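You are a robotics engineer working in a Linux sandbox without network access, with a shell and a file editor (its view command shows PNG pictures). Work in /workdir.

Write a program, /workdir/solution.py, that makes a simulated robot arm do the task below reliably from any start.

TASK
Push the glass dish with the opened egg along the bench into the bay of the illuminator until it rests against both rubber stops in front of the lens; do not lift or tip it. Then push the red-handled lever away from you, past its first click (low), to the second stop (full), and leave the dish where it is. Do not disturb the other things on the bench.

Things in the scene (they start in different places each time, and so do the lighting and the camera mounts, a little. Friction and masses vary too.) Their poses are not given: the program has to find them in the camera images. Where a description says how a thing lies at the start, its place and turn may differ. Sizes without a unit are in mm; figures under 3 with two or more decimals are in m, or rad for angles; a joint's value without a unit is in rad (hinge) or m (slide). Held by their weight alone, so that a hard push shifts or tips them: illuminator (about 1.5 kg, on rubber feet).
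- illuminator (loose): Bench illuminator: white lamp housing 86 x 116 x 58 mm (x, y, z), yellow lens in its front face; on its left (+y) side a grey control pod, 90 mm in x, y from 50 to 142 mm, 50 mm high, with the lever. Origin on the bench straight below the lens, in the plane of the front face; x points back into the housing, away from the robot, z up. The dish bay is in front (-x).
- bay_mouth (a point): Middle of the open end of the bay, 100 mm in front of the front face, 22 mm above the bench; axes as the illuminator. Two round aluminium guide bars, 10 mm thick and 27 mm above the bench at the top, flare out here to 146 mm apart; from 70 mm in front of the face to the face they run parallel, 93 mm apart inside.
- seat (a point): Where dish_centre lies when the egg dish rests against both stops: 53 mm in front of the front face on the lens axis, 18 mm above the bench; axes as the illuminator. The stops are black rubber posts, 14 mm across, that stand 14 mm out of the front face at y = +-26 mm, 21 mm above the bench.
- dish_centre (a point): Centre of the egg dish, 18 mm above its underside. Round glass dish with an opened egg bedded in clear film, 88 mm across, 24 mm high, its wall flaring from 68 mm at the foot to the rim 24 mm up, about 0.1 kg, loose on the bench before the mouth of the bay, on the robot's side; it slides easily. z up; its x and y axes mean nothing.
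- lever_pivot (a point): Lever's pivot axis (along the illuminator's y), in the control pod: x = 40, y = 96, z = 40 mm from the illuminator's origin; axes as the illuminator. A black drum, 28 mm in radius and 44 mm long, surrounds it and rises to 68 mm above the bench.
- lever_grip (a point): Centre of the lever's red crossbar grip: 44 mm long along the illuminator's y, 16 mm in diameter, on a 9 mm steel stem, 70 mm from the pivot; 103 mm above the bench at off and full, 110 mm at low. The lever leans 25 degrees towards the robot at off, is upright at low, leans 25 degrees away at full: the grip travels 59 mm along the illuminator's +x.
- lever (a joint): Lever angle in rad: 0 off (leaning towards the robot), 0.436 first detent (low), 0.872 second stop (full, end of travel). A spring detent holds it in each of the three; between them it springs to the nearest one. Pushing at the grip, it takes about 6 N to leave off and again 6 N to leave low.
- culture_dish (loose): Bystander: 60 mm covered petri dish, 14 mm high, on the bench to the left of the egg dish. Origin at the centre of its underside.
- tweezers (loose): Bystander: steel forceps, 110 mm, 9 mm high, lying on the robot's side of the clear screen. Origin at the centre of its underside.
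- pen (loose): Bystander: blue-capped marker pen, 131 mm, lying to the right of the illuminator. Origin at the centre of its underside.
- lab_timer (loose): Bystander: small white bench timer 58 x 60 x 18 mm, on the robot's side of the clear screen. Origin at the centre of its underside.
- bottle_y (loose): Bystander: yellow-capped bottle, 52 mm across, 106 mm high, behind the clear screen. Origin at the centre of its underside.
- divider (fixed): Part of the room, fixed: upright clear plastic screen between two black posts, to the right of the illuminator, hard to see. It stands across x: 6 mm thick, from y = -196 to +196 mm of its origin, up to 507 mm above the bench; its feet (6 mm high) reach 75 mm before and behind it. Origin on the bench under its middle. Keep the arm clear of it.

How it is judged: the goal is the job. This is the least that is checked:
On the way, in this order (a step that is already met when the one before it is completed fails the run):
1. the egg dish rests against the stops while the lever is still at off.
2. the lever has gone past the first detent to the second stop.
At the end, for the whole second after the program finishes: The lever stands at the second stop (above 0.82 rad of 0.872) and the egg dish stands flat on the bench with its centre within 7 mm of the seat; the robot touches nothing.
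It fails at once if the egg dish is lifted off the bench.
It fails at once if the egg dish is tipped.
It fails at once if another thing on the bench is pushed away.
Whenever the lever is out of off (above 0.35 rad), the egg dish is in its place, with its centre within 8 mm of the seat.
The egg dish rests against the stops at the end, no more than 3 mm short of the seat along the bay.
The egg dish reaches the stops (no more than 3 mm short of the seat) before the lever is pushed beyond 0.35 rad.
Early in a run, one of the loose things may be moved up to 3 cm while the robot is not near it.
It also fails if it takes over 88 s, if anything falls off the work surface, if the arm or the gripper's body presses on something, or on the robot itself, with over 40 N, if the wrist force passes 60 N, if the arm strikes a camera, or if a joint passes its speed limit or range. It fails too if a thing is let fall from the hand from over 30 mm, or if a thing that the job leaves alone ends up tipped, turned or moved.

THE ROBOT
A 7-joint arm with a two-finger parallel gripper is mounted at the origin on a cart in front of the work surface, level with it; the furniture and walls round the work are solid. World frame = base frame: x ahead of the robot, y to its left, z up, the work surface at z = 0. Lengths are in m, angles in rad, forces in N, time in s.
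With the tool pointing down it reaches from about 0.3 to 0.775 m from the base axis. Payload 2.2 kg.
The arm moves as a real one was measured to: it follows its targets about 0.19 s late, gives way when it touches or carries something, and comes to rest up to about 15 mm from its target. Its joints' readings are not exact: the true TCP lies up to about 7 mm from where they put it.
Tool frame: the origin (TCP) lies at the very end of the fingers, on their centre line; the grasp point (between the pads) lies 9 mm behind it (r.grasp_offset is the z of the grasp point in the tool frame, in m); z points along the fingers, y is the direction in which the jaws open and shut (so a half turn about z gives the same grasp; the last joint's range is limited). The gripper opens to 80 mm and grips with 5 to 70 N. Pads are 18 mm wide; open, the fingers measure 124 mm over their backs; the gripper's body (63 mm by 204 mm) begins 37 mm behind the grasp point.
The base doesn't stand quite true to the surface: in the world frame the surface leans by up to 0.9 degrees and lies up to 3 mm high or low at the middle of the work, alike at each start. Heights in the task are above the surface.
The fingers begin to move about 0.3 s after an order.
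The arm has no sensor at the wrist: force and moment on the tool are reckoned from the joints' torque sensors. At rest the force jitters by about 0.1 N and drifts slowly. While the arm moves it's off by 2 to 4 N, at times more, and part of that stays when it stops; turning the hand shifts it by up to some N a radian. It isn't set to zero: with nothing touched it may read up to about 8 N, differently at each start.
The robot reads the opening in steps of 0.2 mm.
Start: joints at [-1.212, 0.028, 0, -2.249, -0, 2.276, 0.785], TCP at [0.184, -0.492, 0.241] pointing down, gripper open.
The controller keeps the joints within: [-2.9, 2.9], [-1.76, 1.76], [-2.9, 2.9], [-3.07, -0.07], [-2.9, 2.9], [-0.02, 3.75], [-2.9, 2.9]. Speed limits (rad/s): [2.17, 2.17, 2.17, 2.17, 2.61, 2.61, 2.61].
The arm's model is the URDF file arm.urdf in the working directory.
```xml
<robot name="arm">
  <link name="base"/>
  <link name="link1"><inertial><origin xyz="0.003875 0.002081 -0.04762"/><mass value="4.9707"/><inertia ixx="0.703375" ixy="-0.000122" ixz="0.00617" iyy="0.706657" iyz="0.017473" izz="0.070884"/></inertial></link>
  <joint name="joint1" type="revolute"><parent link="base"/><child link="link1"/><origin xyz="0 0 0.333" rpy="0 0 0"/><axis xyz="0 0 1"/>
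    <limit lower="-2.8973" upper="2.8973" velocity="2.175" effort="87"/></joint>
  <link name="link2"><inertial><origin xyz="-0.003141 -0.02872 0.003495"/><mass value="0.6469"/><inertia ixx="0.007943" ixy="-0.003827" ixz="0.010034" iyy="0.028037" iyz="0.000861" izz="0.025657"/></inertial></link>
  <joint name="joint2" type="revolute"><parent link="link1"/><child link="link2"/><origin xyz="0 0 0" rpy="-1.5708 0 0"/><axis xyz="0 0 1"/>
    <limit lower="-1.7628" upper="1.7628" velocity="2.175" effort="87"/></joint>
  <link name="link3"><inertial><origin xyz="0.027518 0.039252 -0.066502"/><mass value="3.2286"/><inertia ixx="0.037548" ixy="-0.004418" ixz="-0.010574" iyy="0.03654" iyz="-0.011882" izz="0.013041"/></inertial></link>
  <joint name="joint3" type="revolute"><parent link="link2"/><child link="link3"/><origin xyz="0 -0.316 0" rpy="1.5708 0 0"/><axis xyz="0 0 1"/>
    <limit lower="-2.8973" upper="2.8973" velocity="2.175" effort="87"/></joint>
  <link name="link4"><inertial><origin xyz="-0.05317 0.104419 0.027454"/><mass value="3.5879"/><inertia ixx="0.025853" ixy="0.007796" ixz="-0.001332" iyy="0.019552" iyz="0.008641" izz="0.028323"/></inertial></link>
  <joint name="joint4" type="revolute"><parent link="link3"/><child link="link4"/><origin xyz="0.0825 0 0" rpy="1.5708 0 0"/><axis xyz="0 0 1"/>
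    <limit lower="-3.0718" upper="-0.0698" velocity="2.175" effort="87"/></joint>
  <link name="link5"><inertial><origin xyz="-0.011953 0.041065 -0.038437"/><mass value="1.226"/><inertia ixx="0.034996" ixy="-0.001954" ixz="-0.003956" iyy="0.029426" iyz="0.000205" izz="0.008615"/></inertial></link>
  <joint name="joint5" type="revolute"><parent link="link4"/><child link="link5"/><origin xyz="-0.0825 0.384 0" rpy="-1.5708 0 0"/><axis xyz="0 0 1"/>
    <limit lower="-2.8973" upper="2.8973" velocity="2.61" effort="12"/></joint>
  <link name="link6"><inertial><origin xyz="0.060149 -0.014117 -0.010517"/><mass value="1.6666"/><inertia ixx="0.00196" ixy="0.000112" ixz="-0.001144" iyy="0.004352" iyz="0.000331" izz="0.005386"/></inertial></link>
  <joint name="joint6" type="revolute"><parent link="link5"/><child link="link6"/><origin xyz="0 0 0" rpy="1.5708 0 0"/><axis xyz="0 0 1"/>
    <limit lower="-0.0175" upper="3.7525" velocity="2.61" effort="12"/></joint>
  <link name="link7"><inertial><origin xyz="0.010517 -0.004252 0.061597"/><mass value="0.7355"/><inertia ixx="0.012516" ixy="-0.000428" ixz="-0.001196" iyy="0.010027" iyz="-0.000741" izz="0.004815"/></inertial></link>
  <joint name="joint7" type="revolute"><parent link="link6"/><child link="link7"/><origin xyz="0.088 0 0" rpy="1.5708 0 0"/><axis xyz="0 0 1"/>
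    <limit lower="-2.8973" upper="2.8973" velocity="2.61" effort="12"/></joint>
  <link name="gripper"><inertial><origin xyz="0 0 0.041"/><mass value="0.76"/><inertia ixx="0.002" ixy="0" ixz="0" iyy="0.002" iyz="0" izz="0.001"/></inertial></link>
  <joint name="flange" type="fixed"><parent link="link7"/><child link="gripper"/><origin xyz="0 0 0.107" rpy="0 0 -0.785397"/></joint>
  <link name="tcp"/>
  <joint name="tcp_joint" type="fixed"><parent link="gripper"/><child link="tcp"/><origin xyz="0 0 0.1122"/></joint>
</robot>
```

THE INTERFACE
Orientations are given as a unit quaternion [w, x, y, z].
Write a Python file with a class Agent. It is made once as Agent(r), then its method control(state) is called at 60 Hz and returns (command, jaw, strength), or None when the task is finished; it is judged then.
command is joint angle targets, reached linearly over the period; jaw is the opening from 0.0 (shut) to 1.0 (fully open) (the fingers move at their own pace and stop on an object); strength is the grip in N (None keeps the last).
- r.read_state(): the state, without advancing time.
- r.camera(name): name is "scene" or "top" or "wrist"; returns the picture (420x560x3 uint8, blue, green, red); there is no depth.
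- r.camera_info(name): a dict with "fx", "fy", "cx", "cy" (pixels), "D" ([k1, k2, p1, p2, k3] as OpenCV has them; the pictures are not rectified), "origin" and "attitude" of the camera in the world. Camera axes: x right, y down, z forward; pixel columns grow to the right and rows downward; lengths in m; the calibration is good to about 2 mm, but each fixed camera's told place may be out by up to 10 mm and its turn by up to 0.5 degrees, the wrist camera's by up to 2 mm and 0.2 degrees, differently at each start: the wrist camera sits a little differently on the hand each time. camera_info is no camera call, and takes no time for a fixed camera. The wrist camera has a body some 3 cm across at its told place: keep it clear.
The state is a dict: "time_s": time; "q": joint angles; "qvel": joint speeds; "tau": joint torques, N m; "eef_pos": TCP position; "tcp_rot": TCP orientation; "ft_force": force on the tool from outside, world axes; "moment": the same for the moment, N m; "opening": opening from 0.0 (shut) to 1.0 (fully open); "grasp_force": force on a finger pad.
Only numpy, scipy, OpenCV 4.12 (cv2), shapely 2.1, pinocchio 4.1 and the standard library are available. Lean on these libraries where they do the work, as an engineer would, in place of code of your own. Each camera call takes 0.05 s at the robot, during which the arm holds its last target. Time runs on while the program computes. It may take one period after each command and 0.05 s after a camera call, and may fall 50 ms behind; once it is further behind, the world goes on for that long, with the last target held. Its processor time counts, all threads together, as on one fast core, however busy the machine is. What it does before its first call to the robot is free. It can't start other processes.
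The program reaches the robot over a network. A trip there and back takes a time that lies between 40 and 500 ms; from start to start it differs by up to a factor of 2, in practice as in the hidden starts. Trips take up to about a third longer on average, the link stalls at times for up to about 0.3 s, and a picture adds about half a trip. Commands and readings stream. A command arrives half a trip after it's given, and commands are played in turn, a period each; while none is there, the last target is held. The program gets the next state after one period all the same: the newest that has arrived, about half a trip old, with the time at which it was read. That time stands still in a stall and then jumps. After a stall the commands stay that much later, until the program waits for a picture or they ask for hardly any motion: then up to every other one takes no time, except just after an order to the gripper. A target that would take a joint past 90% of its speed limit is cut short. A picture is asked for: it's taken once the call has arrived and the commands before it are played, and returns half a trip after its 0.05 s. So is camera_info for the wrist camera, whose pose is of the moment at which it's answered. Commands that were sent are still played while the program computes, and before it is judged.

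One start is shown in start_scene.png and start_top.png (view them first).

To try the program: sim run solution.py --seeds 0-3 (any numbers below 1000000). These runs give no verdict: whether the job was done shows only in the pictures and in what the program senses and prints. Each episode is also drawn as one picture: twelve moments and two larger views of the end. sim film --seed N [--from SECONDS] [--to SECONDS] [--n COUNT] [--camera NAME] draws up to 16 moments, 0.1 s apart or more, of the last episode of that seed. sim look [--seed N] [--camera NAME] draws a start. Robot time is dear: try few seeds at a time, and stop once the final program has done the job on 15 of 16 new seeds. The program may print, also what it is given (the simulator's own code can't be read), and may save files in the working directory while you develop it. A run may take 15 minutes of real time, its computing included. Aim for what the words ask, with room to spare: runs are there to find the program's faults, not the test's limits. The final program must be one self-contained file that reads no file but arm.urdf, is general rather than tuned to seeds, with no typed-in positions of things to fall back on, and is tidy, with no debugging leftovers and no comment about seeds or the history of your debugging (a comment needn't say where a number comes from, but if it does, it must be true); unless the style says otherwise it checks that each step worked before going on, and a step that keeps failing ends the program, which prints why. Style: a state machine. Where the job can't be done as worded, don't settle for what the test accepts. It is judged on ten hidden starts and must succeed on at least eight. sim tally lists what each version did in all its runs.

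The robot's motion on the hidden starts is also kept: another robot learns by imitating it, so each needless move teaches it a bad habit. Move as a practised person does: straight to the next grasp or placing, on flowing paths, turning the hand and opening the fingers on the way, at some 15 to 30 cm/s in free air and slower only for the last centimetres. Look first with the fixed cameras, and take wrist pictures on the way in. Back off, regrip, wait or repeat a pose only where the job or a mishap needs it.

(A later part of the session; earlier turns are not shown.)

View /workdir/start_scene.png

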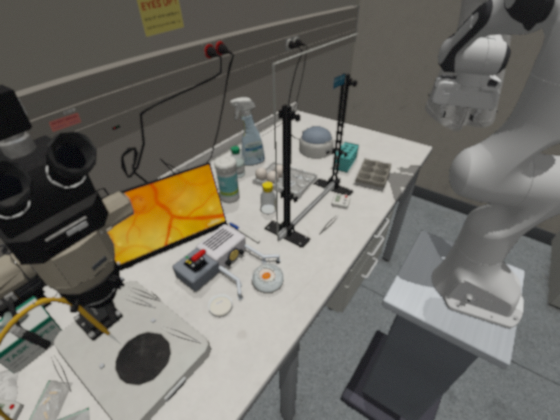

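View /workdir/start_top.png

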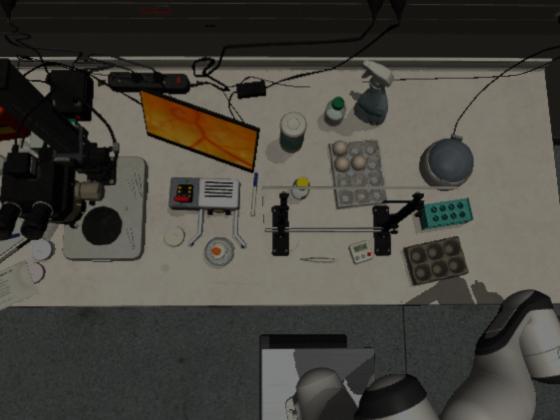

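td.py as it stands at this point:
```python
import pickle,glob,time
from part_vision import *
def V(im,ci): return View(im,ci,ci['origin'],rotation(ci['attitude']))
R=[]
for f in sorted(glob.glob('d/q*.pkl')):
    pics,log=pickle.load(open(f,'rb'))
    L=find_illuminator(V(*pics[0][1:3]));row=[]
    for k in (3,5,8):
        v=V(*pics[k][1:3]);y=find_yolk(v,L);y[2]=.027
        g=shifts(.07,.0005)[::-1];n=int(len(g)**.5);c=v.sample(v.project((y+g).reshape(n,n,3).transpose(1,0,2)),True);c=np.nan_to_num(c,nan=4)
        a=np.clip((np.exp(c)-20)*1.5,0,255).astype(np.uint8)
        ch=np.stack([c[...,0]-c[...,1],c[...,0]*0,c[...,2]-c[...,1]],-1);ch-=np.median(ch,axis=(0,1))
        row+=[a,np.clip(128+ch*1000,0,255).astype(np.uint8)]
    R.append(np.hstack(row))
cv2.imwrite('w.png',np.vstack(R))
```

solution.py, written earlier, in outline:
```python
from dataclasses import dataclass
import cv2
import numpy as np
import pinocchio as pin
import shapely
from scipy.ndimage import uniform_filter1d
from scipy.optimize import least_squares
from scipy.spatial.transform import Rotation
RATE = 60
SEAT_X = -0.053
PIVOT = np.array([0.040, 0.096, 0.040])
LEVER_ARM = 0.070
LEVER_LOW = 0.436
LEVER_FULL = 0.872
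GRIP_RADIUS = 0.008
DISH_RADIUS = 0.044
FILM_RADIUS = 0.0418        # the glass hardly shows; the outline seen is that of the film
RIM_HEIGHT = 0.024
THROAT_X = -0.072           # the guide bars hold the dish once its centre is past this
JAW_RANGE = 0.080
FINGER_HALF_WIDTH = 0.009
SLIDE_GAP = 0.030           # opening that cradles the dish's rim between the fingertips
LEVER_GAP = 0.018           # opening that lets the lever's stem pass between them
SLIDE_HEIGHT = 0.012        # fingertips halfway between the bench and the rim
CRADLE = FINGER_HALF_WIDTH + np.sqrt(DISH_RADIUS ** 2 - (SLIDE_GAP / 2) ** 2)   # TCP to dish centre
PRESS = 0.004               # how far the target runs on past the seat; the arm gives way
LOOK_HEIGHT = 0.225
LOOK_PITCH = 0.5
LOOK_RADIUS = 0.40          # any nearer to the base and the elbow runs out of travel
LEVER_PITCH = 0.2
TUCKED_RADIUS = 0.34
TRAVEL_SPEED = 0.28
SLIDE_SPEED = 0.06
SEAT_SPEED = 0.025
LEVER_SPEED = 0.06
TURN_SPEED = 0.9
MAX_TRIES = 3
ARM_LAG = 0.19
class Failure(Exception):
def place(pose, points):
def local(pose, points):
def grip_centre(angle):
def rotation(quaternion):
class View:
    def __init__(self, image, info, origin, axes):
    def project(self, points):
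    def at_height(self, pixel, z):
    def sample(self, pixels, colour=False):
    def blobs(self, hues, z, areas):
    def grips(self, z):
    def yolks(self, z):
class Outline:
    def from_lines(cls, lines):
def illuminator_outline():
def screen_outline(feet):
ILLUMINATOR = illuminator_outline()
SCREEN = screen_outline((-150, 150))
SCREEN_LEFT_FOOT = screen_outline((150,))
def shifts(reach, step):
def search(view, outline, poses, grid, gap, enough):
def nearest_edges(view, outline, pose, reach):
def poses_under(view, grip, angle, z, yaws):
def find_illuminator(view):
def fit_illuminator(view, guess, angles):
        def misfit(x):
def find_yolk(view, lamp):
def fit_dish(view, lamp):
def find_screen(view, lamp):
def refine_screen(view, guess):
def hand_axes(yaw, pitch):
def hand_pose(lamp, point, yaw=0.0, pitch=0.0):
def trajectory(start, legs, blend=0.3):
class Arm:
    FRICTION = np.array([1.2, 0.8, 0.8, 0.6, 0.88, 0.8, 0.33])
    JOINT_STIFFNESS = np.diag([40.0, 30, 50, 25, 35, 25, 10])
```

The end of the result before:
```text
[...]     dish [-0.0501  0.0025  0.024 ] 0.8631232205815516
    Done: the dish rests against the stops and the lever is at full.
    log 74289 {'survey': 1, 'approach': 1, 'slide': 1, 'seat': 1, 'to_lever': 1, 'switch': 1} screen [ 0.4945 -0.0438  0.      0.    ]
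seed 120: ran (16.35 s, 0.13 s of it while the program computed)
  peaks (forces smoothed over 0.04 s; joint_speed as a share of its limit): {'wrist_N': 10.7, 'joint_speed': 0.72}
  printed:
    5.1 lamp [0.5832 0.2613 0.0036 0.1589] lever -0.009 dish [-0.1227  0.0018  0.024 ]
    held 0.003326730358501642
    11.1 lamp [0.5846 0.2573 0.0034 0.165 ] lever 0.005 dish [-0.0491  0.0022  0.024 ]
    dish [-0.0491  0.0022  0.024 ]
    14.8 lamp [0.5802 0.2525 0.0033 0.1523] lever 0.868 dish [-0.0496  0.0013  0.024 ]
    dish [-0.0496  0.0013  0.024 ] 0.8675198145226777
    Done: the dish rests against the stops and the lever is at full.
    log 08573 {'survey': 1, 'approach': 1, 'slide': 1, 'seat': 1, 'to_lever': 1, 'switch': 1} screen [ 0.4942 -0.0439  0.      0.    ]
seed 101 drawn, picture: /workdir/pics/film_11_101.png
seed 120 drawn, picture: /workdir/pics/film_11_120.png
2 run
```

```bash
cd /workdir; cat > an.py <<'E'
import pickle,sys
from solution import *
np.set_printoptions(precision=1,suppress=True,linewidth=200)
def view(d,k):
    n,im,ci,st=d['pics'][k];ax=rotation(st['tcp_rot']);return View(im,d['info'],st['eef_pos']+ax@d['mount'][0],ax@d['mount'][1])
def overlay(d,o):
    k,L,a,D=o;v=view(d,k);im=cv2.resize(cv2.cvtColor(v.hsv,cv2.COLOR_HSV2BGR),None,fx=2,fy=2,interpolation=cv2.INTER_CUBIC)
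    t=np.linspace(0,6.28,40)
    for P,c in ((place(L,ILLUMINATOR.points),(0,255,0)),(D+FILM_RADIUS*np.c_[np.cos(t),np.sin(t),0*t],(255,0,0)),(place(L,[[-.014,y,.028] for y in(-.026,.026)]+[grip_centre(a)]),(0,255,255))):
        for u in v.project(P): cv2.circle(im,tuple(((u*2+.5)*4).round().astype(int)),5,c,-1,cv2.LINE_AA,2)
    return im
if __name__=='__main__':
  rows=[]
  for n in sys.argv[1:]:
    d=pickle.load(open(f'd/r{n}.pkl','rb'));L=d['obs'][0][1];f0=None
    rows.append(np.hstack([overlay(d,o)[:700,250:950] for o in d['obs'][:3]]))
    for st,p,q,tr in d['log'][::8]:
        if 'slide' not in tr: continue
        if f0 is None:f0=st['ft_force']
        print('%.2f'%st['time_s'],list(tr)[-1][:4],local(L,p[:3])*1e3,local(L,st['eef_pos'])*1e3,local(np.r_[0,0,0,L[3]],st['ft_force']-f0),np.degrees(pin.log3(rotation(st['tcp_rot'])@hand_axes(*p[3:]).T)),'%.0f'%(st['opening']*80))
  cv2.imwrite('w.png',np.vstack(rows))
E
python an.py 74289 08573
```

View /workdir/w.png

View /workdir/pics/film_11_120.png

```text
4.64 slid [-193.7    3.8  220.7] [-183.   -49.4  235.6] [0. 0. 0.] [ 0.8  8.5 -6.6] 30
5.39 slid [-193.6    3.8  217.9] [-193.4    3.8  220.1] [-0.1 -2.9  0.9] [-0.4 -0.4  0.1] 30
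5.47 slid [-192.9    4.3  202.2] [-193.4    3.8  220.1] [-0.  -3.   0.7] [-0.4 -3.   0.1] 30
5.63 slid [-191.7    5.2  171.5] [-193.3    3.8  220.1] [ 0.  -2.8  0.6] [-0.4 -8.1  0.2] 30
5.77 slid [-190.3    6.4  134.4] [-193.4    3.9  220.1] [ 0.  -3.   0.6] [ -0.4 -14.2   0.2] 30
5.88 slid [-188.8    7.5   97.3] [-193.8    4.7  218.5] [-0.6 -1.2  1.2] [ -0.1 -20.    0.3] 30
6.05 slid [-187.2    8.4   64. ] [-192.8    5.1  204.1] [-1.7  0.3  1.3] [  0.5 -22.1   0.3] 30
6.20 slid [-185.3    8.9   40.4] [-193.     2.8  175.1] [-0.3  0.9  0.7] [  0.7 -19.9   0.2] 30
6.33 slid [-182.9    9.    25.6] [-193.8    1.4  146.2] [-0.7  0.6  0.9] [  0.8 -15.3   0.1] 30
6.45 slid [-179.     9.    16.2] [-192.8    1.6  115.1] [-1.2 -1.1  0.9] [ 0.8 -9.7 -0.1] 30
6.58 slid [-172.8    8.9   12.3] [-189.8    2.7   84.1] [-0.9  0.6  0.8] [ 0.7 -4.9 -0.2] 30
6.72 slid [-165.    8.   12.] [-186.6    5.1   53.8] [-0.4  0.9  1.6] [ 0.5 -1.6 -0.1] 30
6.84 slid [-157.2    6.4   12. ] [-184.     6.6   33.9] [0.8 0.3 2.2] [ 0.3 -0.5  0. ] 30
6.99 slid [-149.5    4.4   12. ] [-180.6    7.6   19.1] [-3.3  0.7  0.5] [ 0.1 -0.1  0.1] 30
7.10 slid [-141.7    2.7   12. ] [-175.5    6.9   14. ] [-2.6  0.2  0.6] [-0. -0.  0.] 30
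7.23 slid [-133.8    1.3   12. ] [-166.5    6.2   12.4] [-2.5  0.5  0.2] [ 0.1 -0.2 -0. ] 30
7.37 slid [-125.9    0.4   12. ] [-159.4    4.5   12.5] [-4.5  1.2 -0.2] [ 0.  -0.1 -0.1] 30
7.47 slid [-117.9    0.    12. ] [-154.     3.2   13. ] [-2.8  1.3 -1.4] [-0.1  0.  -0.1] 30
7.63 slid [-110.9    0.    12. ] [-144.5    0.9   13.6] [-3.3 -0.5 -0.9] [-0.1  0.  -0.1] 30
7.78 slid [-105.8    0.    12. ] [-135.8   -1.    13.8] [-2.7  1.7  0.8] [-0.1  0.  -0.1] 30
7.92 slid [-102.3    0.    12. ] [-127.5   -2.3   13.8] [-2.9  1.   0.6] [-0.1  0.  -0.1] 30
8.03 slid [-100.2    0.    12. ] [-121.6   -2.8   13.9] [-3.3 -0.5  0.5] [-0.1  0.  -0.1] 30
8.19 slid [-99.4   0.   12. ] [-112.3   -3.    14. ] [-2.  -1.2 -0. ] [-0.1  0.  -0.1] 30
8.32 seat [-99.4   0.   12. ] [-106.4   -2.9   13.8] [-2.6  0.5 -0.3] [-0.1  0.  -0.1] 30
8.46 seat [-99.4   0.   12. ] [-102.5   -2.8   13.7] [-3.2  0.7  2. ] [-0.1  0.  -0. ] 30
8.57 seat [-99.4   0.   12. ] [-102.3   -2.6   13.6] [-2.9  0.2  2.5] [-0.2  0.2  0. ] 30
8.68 seat [-99.4   0.   12. ] [-102.3   -2.7   13.6] [-3.8 -0.4  2.2] [-0.2  0.2  0. ] 30
8.84 seat [-99.4   0.   12. ] [-102.3   -2.7   13.6] [-3.7 -0.   2.1] [-0.2  0.3  0. ] 30
8.84 seat [-99.4   0.   12. ] [-102.3   -2.7   13.6] [-3.7 -0.   2.1] [-0.2  0.3  0. ] 30
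9.12 to_l [-99.4   0.   12. ] [-102.3   -2.7   13.6] [-3.8 -0.1  2.2] [-0.2  0.3  0. ] 30
9.27 to_l [-100.2    0.    12. ] [-102.3   -2.7   13.6] [-3.6 -0.   2.1] [-0.2  0.3  0. ] 30
9.38 to_l [-103.9    0.    12.1] [-102.3   -2.7   13.6] [-3.6 -0.   2.1] [-0.2  0.3  0. ] 30
9.51 to_l [-109.4    0.    16.9] [-102.3   -2.7   13.6] [-3.6  0.1  2.1] [-0.2  0.3  0. ] 30
9.62 to_l [-112.8    0.    32.3] [-102.3   -2.7   13.6] [-3.8 -0.1  2. ] [-0.2  0.3  0. ] 30
9.80 to_l [-111.5    2.    54.6] [-102.3   -2.6   13.6] [-3.4 -0.3  2.3] [-0.2  0.5  0. ] 30
9.93 to_l [-102.8   11.1   70.3] [-103.    -2.5   13.4] [-1.1 -0.5  1.7] [-0.2  1.6  0.1] 30
10.06 to_l [-87.1  27.6  76.9] [-105.5   -0.9   14.5] [-0.  -1.7  0.2] [-0.2  3.6  0.1] 30
10.14 to_l [-68.9  46.7  80.4] [-107.5    0.7   18.7] [-0.9  0.  -1.3] [-0.2  5.9  0.1] 30
10.32 to_l [-50.7  65.8  83.9] [-106.7    5.9   43. ] [-1.7 -0.7 -0.7] [-0.3  8.   0.1] 26
10.46 to_l [-34.3  83.1  87. ] [-99.5  13.2  64.5] [-2.1 -1.7  0.1] [-0.2  8.7  0.2] 19
10.55 to_l [-24.7  93.2  88.8] [-91.1  21.8  74.7] [-2.7 -0.5 -1.4] [-0.   8.5  0.2] 18
10.69 to_l [-22.1  96.   89.3] [-75.7  38.6  84.9] [-1.1 -1.5 -1.1] [0.1 6.3 0.2] 18
10.83 to_l [-22.   96.   89.3] [-58.4  57.5  90.8] [-2.2 -0.9 -0.4] [0.1 3.9 0.2] 18
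10.98 swit [-22.   96.   89.3] [-40.4  76.7  93.6] [-1.4 -0.5 -0.2] [0.  1.8 0.2] 18
11.70 swit [-21.5  95.8  89.3] [-21.8  94.9  89.8] [-2.8 -0.5  0.2] [-0.1  0.   0.1] 18
11.84 swit [-18.3  94.8  89.3] [-21.8  94.9  89.8] [-2.9 -0.5  0.4] [-0.1  0.   0.1] 18
11.97 swit [-12.   93.1  89.3] [-21.8  94.9  89.8] [-2.9 -0.4  0.3] [-0.1  0.   0.1] 18
12.09 swit [-4.2 92.1 89.4] [-21.8  94.9  89.8] [-2.9 -0.5  0.3] [-0.1  0.   0. ] 18
12.27 swit [ 3.8 91.9 89.5] [-21.6  94.8  89.9] [-2.3 -0.7  0. ] [-0.1  0.   0. ] 18
12.41 swit [11.8 91.9 89.6] [-19.9  94.5  90.5] [-2.   0.3  0.4] [-0.2 -0.   0. ] 18
12.52 swit [19.8 91.9 89.7] [-15.7  92.7  91.1] [-2.5  1.3 -1.9] [-0.2 -0.1  0.1] 18
12.64 swit [27.8 91.9 89.8] [-8.  89.6 91.7] [-2.3  0.1  0.5] [-0.2 -0.1  0. ] 18
12.78 swit [35.8 91.9 90. ] [-1.1 88.3 92.4] [-7.6  0.2  5.6] [-0.2  0.1  0. ] 18
12.93 swit [43.7 91.9 90.1] [ 0.6 88.3 93.3] [-11.7  -1.6   4. ] [-0.5  0.6  0. ] 18
13.07 swit [49.8 91.9 90.1] [ 3.2 88.2 94.5] [-12.4  -1.4   3.9] [-0.6  0.8  0. ] 18
13.14 swit [52.6 91.9 90.2] [ 5.7 88.2 95.6] [-10.2  -2.    3.7] [-0.6  0.8  0. ] 18
13.27 swit [52.9 91.9 90.2] [15.4 88.4 97.5] [-2.5  1.  -0.9] [-0.4  0.5  0.1] 18
13.46 swit [52.9 91.9 90.2] [33.4 88.  95.3] [-7.5 -1.1  4. ] [-0.2  0.3 -0. ] 18
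13.54 swit [52.8 91.9 90.2] [36.5 88.1 94.7] [-7.5 -2.1  4.3] [-0.3  0.5 -0. ] 18
13.63 swit [49.8 91.9 90.3] [39.5 88.  94.6] [-5.2  0.1  2.2] [-0.4  0.6 -0. ] 18
13.83 swit [41.7 91.9 94.6] [49.6 88.1 93.4] [-2.3  0.5 -0.8] [-0.2  0.3 -0. ] 18
13.97 swit [ 29.8  91.9 108.3] [52.7 88.5 91.8] [-1.  -0.3 -0.7] [-0.2  0.2 -0. ] 18
14.12 swit [ 19.6  91.9 126.9] [53.1 88.8 91.1] [-1.   0.4 -0.4] [-0.2  0.3 -0. ] 18
14.26 swit [ 14.1  91.9 137.9] [52.9 88.9 91.1] [-0.8  0.2 -0.3] [-0.2  0.3 -0. ] 18
14.40 swit [ 12.9  91.9 140.2] [50.  90.2 91. ] [ 0.9 -1.3 -0.6] [-0.2  0.3 -0. ] 18
14.51 swit [ 12.9  91.9 140.2] [43.5 93.2 94.5] [ 0.2 -0.1 -1.7] [-0.1  0.3  0. ] 18
5.08 slid [-224.4    1.8  221.4] [-222.9    1.   220.5] [0. 0. 0.] [-0.1  0.1  0.1] 30
5.22 slid [-223.6    2.4  217.6] [-222.7    1.1  220.7] [-0.3 -0.7 -0.4] [-0.1 -0.6  0.6] 30
5.37 slid [-220.1    4.7  200.5] [-222.8    1.1  220.6] [-0.3 -0.6 -0.3] [ 0.3 -3.8  2.4] 30
5.49 slid [-213.7    9.   169.2] [-222.8    1.1  220.6] [-0.2 -0.5 -0.1] [ 0.7 -9.6  5.8] 30
5.62 slid [-206.4   14.   133. ] [-222.8    1.1  220.6] [-0.1 -0.5 -0.2] [  0.8 -16.3   9.7] 30
5.71 slid [-199.    18.9   96.9] [-222.8    1.   219.9] [0.3 0.2 0.6] [  0.5 -22.9  13.2] 30
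5.88 slid [-192.4   23.    64.2] [-222.9    0.2  209.4] [1.7 1.  1.8] [ -0.7 -26.3  14.4] 30
5.97 slid [-188.    24.8   40.8] [-222.1    2.1  195.4] [0.2 0.2 2.1] [ -1.5 -26.1  14. ] 30
6.12 slid [-185.3   24.5   25.9] [-217.4    6.8  166.3] [0.6 0.4 2.5] [ -1.7 -20.3  10.8] 30
6.29 slid [-181.6   23.2   16.4] [-207.5   13.5  121.4] [1.7 0.4 1.9] [ -1.2 -11.3   6. ] 30
6.42 slid [-175.8   21.2   12.4] [-199.9   18.    88.3] [ 0.7 -0.1  2.3] [-0.6 -5.6  3.1] 30
6.55 slid [-168.2   19.4   12. ] [-193.    21.4   57.1] [ 0.3 -0.1  0.6] [-0.1 -1.8  1.1] 30
6.69 slid [-160.3   18.4   12. ] [-187.6   23.    33.1] [1.3 0.4 1.8] [ 0.  -0.4  0.2] 30
6.83 slid [-152.4   18.    12. ] [-184.2   23.1   18.8] [-0.   0.6  1.1] [ 0.  -0.1 -0. ] 30
6.96 slid [-144.4   18.3   12. ] [-180.1   21.5   13.5] [-0.3  1.2  1.4] [-0.   0.   0.7] 30
7.05 slid [-136.6   19.7   12. ] [-174.9   19.5   12.7] [-0.9  1.3  1.6] [ 0.1 -0.2  2.7] 30
7.17 slid [-128.9   21.3   12. ] [-168.1   16.7   13. ] [-0.8  2.  -0.8] [-0.  -0.   4.9] 30
7.33 slid [-121.   22.   12.] [-158.9   15.1   14.1] [-0.1  1.2 -0.2] [-0.1  0.1  6.1] 30
7.47 slid [-113.    22.1   12. ] [-150.7   15.    14.6] [-1.4  0.1  0.5] [-0.1  0.1  5.9] 30
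7.58 slid [-105.9   22.1   12. ] [-144.4   15.3   14.7] [0.1 1.1 1.4] [-0.1  0.1  4.9] 30
7.74 slid [-100.8   22.1   12. ] [-135.3   16.8   14.7] [-0.9  1.3  0.8] [-0.1  0.1  2.7] 30
7.85 slid [-97.3  22.1  12. ] [-129.1   18.1   14.7] [-0.7  0.7  0.3] [-0.1  0.1  1.3] 30
7.92 slid [-95.1  22.1  12. ] [-124.8   18.8   14.7] [-1.5  0.8  0.2] [-0.1  0.1  0.8] 30
8.04 slid [-94.3  22.1  12. ] [-117.9   19.2   14.7] [-1.1  0.4  0. ] [-0.1  0.1  0.4] 30
8.23 seat [-94.3  22.1  12. ] [-107.4   19.2   14.7] [0.3 0.1 0.5] [-0.1  0.1  0. ] 30
8.34 seat [-94.3  22.1  12. ] [-102.9   19.3   14.5] [-0.2  1.4  0.7] [-0.1  0.1 -0.1] 30
8.48 seat [-94.3  22.1  12. ] [-98.7  19.7  14.4] [-1.   1.7 -0.1] [-0.1  0.1 -0.2] 30
8.69 seat [-94.3  22.1  12. ] [-97.6  20.3  14.4] [-3.5  1.   2. ] [-0.2  0.3 -0.2] 30
8.82 to_l [-94.3  22.1  12. ] [-97.6  20.3  14.4] [-3.5  1.   2.5] [-0.2  0.3 -0.2] 30
8.95 to_l [-94.9  22.1  12. ] [-97.6  20.3  14.4] [-3.2  1.2  2.4] [-0.2  0.3 -0.2] 30
9.09 to_l [-98.2  22.1  12. ] [-97.6  20.3  14.4] [-3.2  1.   2.3] [-0.2  0.3 -0.2] 30
9.22 to_l [-103.7   22.1   15.7] [-97.6  20.3  14.4] [-3.2  1.   2.4] [-0.2  0.3 -0.2] 30
9.33 to_l [-107.4   22.1   29.8] [-97.6  20.3  14.4] [-3.4  1.2  2.3] [-0.2  0.3 -0.2] 30
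9.47 to_l [-106.8   23.4   52. ] [-97.6  20.3  14.4] [-3.4  1.1  2.1] [-0.1  0.5 -0.6] 30
9.62 to_l [-98.3  30.6  69.1] [-97.8  20.4  14.3] [-2.5  1.3  2.4] [ 0.1  1.6 -3.2] 30
9.75 to_l [-81.9  44.7  77.2] [-99.   20.1  13.7] [-0.7  0.7  0.3] [ 0.5  3.9 -8.1] 30
9.87 to_l [-62.   61.8  81.3] [-100.6   19.8   16. ] [ 1.1  0.4 -1.7] [  0.8   6.5 -14.1] 30
10.02 to_l [-42.5  78.5  85.2] [-100.9   21.2   30.5] [-0.5 -0.1 -2.1] [  0.9   9.  -19.8] 30
10.13 to_l [-28.4  90.6  88. ] [-97.7  25.4  50. ] [-0.3 -0.7 -0.9] [  0.5  10.3 -22.7] 23
10.30 to_l [-22.5  95.6  89.2] [-85.9  38.7  74.2] [-1.  -0.2  1.2] [  0.3   8.6 -19.8] 18
10.38 to_l [-22.   96.   89.3] [-78.2  47.   80.7] [-0.8  0.5 -1.3] [  0.1   7.4 -17.1] 18
10.51 to_l [-22.   96.   89.3] [-61.9  63.3  89.3] [-1.  -0.9  1.1] [  0.    4.7 -11.5] 18
11.22 swit [-21.9  96.   89.3] [-22.4  95.6  90.6] [-0.6  1.   1. ] [-0. -0.  0.] 18
11.35 swit [-19.8  95.3  89.3] [-22.2  95.6  90.7] [-0.4  0.8  1.2] [-0.  -0.1  0. ] 18
11.43 swit [-14.6  93.8  89.2] [-22.2  95.6  90.8] [-0.4  0.9  1.2] [-0.  -0.1 -0.1] 18
11.66 swit [-7.1 92.4 89.2] [-22.2  95.6  90.8] [-0.5  1.   1.1] [-0.  -0.1 -0.2] 18
11.76 swit [ 0.8 91.9 89.2] [-22.2  95.6  90.8] [-0.6  0.7  1.1] [-0.  -0.1 -0.3] 18
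11.90 swit [ 8.8 91.9 89.3] [-21.4  95.5  91.1] [ 0.   1.1 -0. ] [-0.  -0.1 -0.2] 18
12.06 swit [16.8 91.9 89.4] [-17.4  94.6  91.8] [-0.7  2.4  0.5] [-0.  -0.4  0.1] 18
12.18 swit [24.8 92.  89.5] [-11.9  91.5  91.8] [-1.4  1.4  0.8] [-0.2 -0.1  0. ] 18
12.31 swit [32.8 92.  89.7] [-4.8 88.8 92.3] [-5.   2.4  1.8] [-0.2  0.  -0. ] 18
12.44 swit [40.8 92.1 89.8] [-1.8 88.7 93.5] [-8.4 -0.1  2.7] [-0.5  0.6 -0.1] 18
12.58 swit [48.  92.1 89.9] [ 1.5 88.6 95.1] [-10.4  -1.1   6.2] [-0.7  1.1 -0.1] 18
12.72 swit [52.2 92.2 89.9] [10.  88.6 97.9] [-2.2 -0.2 -0.6] [-0.6  0.9 -0.1] 18
12.72 swit [53.3 92.2 89.9] [10.  88.6 97.9] [-2.2 -0.2 -0.6] [-0.6  0.9 -0.1] 18
12.88 swit [53.4 92.2 89.9] [25.4 88.3 96.7] [-3.9  0.8  2.5] [-0.2  0.3 -0. ] 18
13.01 swit [53.4 92.2 89.9] [31.6 88.3 94.5] [-6.7 -0.1  4.7] [-0.4  0.5 -0.1] 18
13.27 swit [52.4 92.2 89.9] [40.8 88.2 94. ] [-1.5  1.9  0.9] [-0.4  0.6 -0.1] 18
13.39 swit [46.8 92.1 91.2] [47.9 88.6 93.4] [-2.   1.  -0.7] [-0.2  0.2 -0. ] 18
13.47 swit [ 36.4  92.1 100. ] [50.8 88.9 92.6] [-0.5  1.2 -0.8] [-0.1  0.1  0. ] 18
13.58 swit [ 24.6  92.  117.6] [52.5 89.3 91.5] [-2.3  0.6  0.5] [-0.1  0.   0. ] 18
13.78 swit [ 16.6  91.9 133.4] [52.6 89.3 91.2] [-2.5 -0.1  0.9] [-0.1  0.1  0. ] 18
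13.92 swit [ 13.6  91.9 139.5] [52.  89.5 90.8] [-0.5 -0.6  0.3] [-0.1  0.1  0.1] 18
13.98 swit [ 13.4  91.9 139.9] [51.  90.  91.1] [ 0.8 -1.1  0. ] [ 0.1 -0.1  0.1] 18
14.19 swit [ 13.4  91.9 139.9] [ 39.6  93.6 103.6] [ 2.6 -0.2 -1.6] [ 0.3 -0.2  0.1] 18
```

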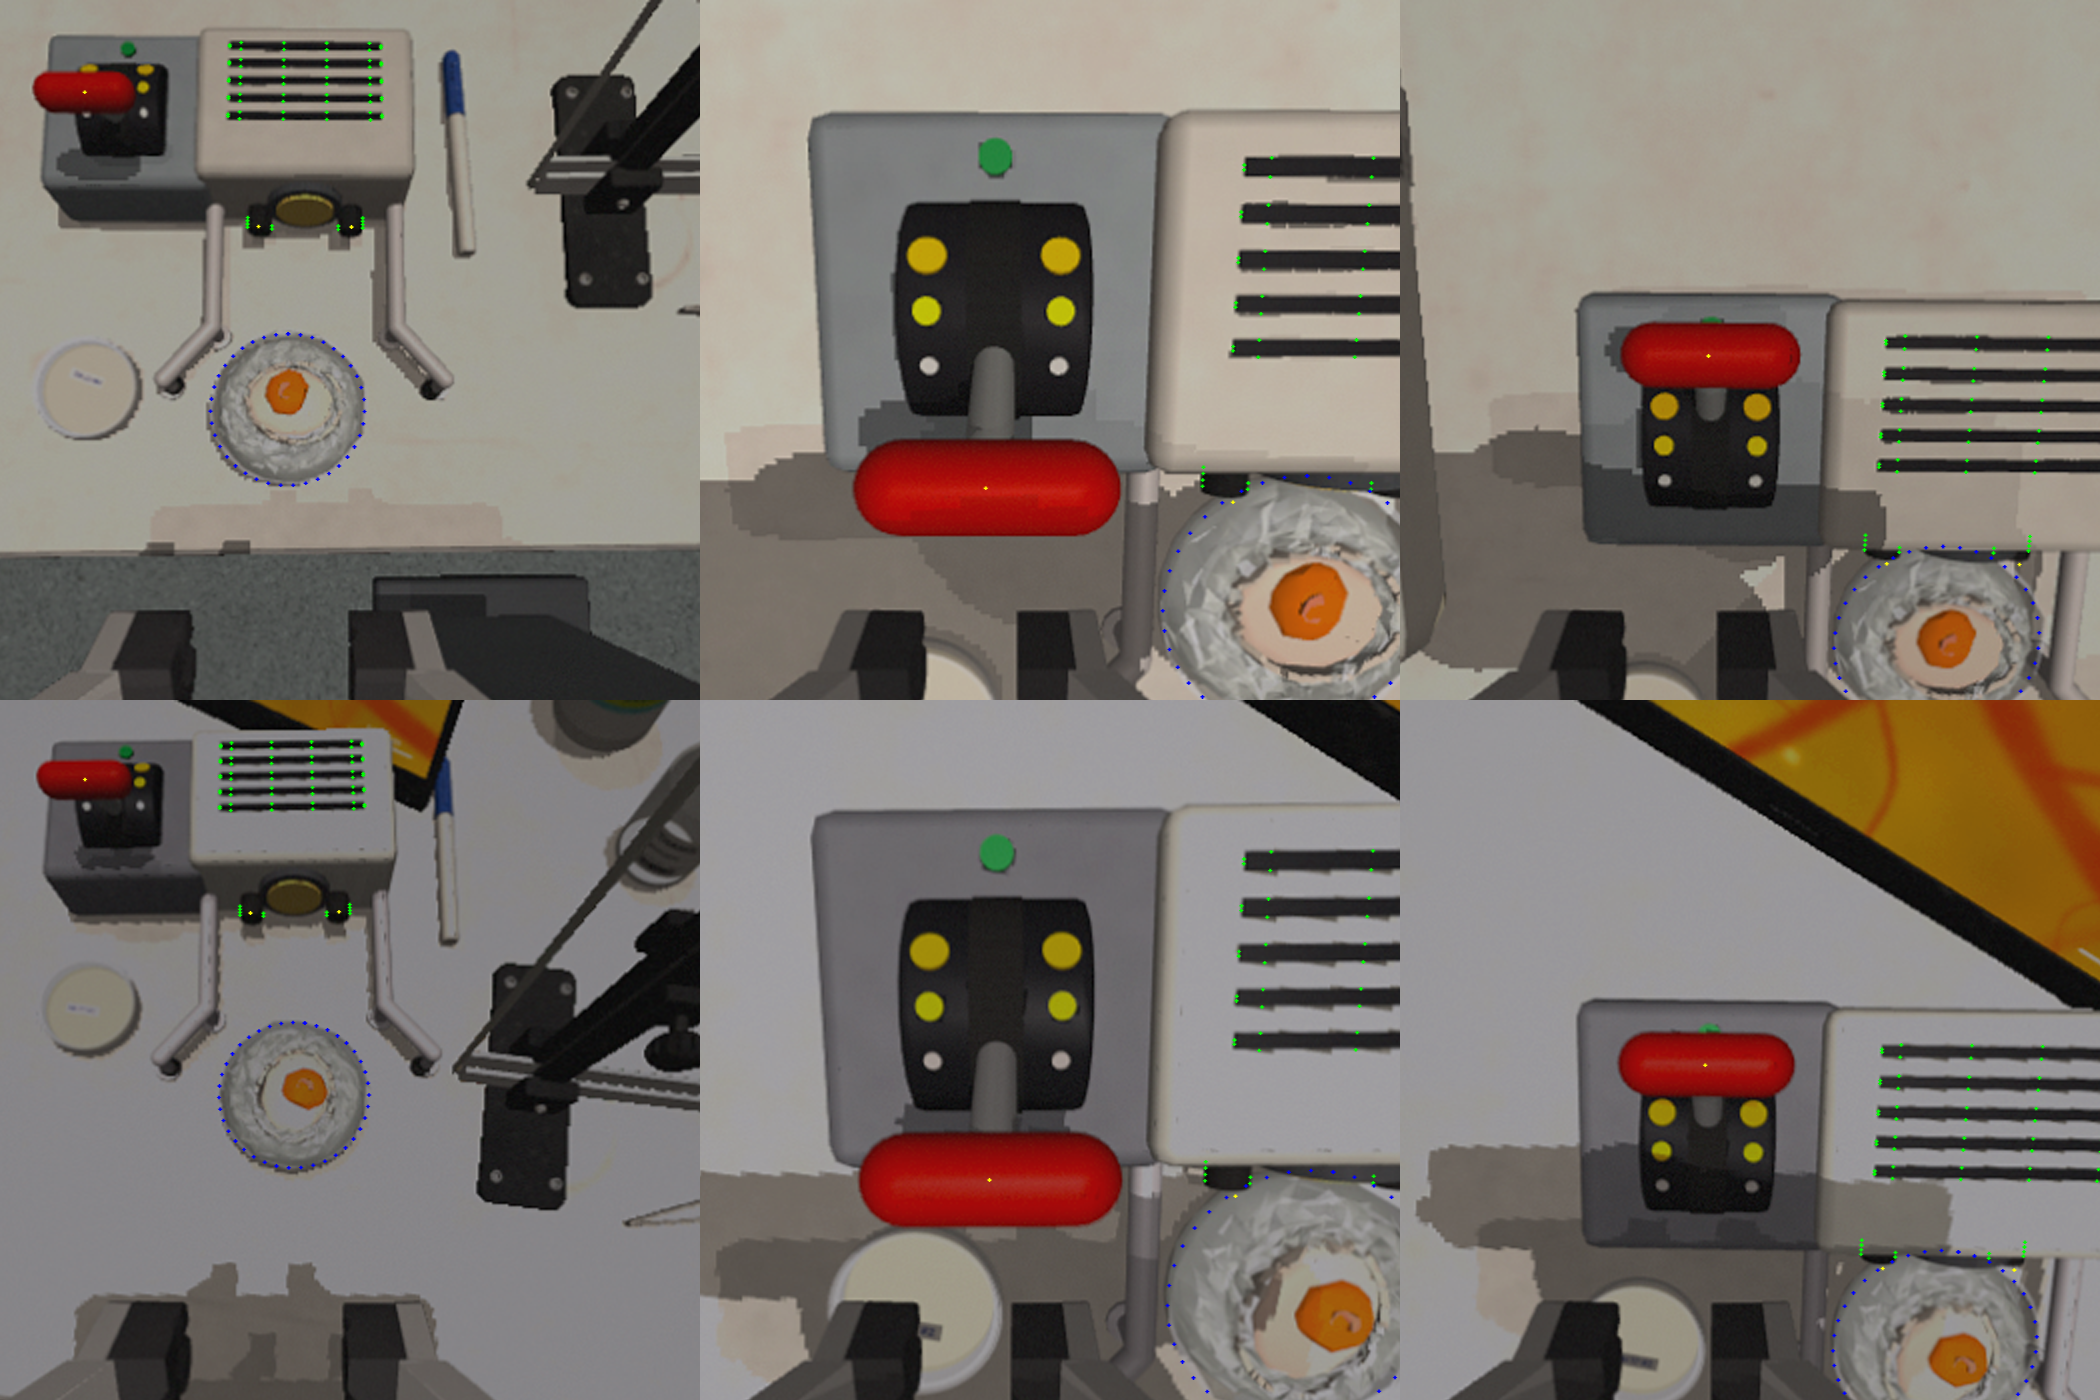

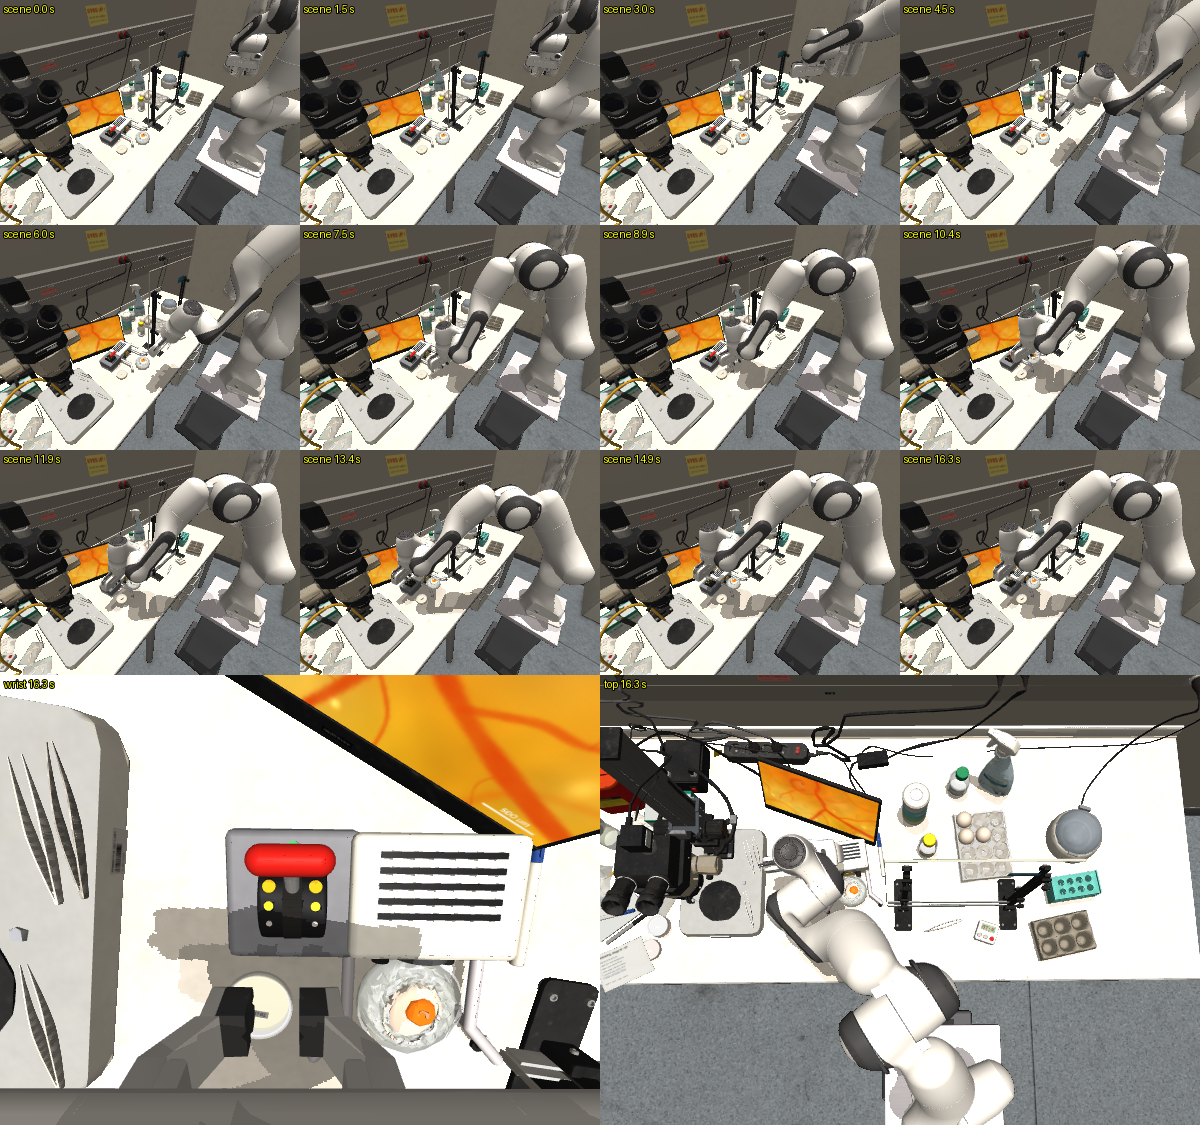

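```bash
cd /workdir; cat > dyn2.py <<'E'
import pickle,glob
from solution import *
np.set_printoptions(precision=2,suppress=True,linewidth=200)
a=Arm()
for fn in sorted(glob.glob('d/q*.pkl'))+sorted(glob.glob('d/r*.pkl')):
    d=pickle.load(open(fn,'rb'))
    if isinstance(d,dict): log=[(l[0],l[2]) for l in d['log']]; ok=np.array([not('switch' in l[3] ) for l in d['log']])
    else: log=[(l[0],l[1]) for l in d[1]]; ok=np.ones(len(log),bool)
    q=np.array([l[0]['q'] for l in log]);v=np.array([l[0]['qvel'] for l in log]);c=np.array([l[1] for l in log])
    Js=np.array([a.jacobian(x,'gripper') for x in q]);K=a.JOINT_STIFFNESS+Js.transpose(0,2,1)@a.FLANGE_STIFFNESS@Js
    D=np.diag([4,6,5,5,3,2,1.])+Js.transpose(0,2,1)@np.diag([37,37,37,2,2,2.])@Js
    best=None
    for dl in range(10,40):
        e=np.einsum('nij,nj->ni',K[dl:],c[:-dl]-q[dl:])-np.einsum('nij,nj->ni',D[dl:],v[dl:]);vv=v[dl:]
        out=[];tot=0
        for j in range(7):
            pos=(vv[:,j]>.015)&(vv[:,j]<.15)&ok[dl:];neg=(vv[:,j]<-.015)&(vv[:,j]>-.15)&ok[dl:]
            out.append([np.median(e[m,j]) if m.sum()>5 else np.nan for m in(pos,neg)])
            if j!=2:
              for m in (vv[:,j]>.015,vv[:,j]<-.015):
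                if m.sum()>5: tot+=np.abs(e[m,j]-np.median(e[m,j])).sum()
        if best is None or tot<best[0]:best=(tot,dl,np.array(out).T)
    print(fn,best[1],'\n',best[2])
E
python dyn2.py
cat > td.py <<'E'
from an import *
import glob
R=[]
for f in sorted(glob.glob('d/r*.pkl'))[:4]:
    d=pickle.load(open(f,'rb'));row=[]
    for k,L,a,D in d['obs'][:3]:
        v=view(d,k);c0=np.array([-.053,0,.024]) if k>1 else local(L,D)
        g=shifts(.06,.00025)[::-1];n=int(len(g)**.5);c=v.sample(v.project(place(L,c0+g).reshape(n,n,3).transpose(1,0,2)),True);c=np.nan_to_num(c,nan=4)
        a=np.ascontiguousarray(np.clip((np.exp(c)-20)*1.6,0,255).astype(np.uint8))
        for t in np.linspace(0,6.28,40): cv2.circle(a,(int(240+176*np.cos(t)),int(240+176*np.sin(t))),1,(255,0,0),-1)
        row.append(a)
    R.append(np.hstack(row))
cv2.imwrite('w.png',np.vstack(R))
E
python td.py
```

View /workdir/w.png

```text
d/q0_1058.pkl 29 
 [[ 1.23  1.1   1.99  0.6   0.81  0.88  0.44]
 [-0.15 -1.71 -0.37 -2.16 -0.83 -0.72 -0.28]]
d/q1_1057.pkl 30 
 [[ 1.4   0.96  7.21  0.69  0.81  0.9   0.43]
 [-0.35  0.02 -0.32 -1.66 -0.95 -0.69 -0.29]]
d/q2_1091.pkl 35 
 [[ 1.2   1.23  1.41  0.79  0.84  0.71  0.43]
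 [-0.35 -1.04 -0.22 -0.98 -0.83 -0.65 -0.3 ]]
d/r08573.pkl 32 
 [[ 1.97  1.12   nan  1.27  0.88  0.76  0.6 ]
 [-0.53 -1.78   nan -1.65 -0.57 -0.52 -0.31]]
d/r74289.pkl 30 
 [[ 1.59  1.03   nan  1.06  0.85  0.79  0.53]
 [-0.51 -1.49   nan -2.11 -0.58 -0.7  -0.3 ]]
```

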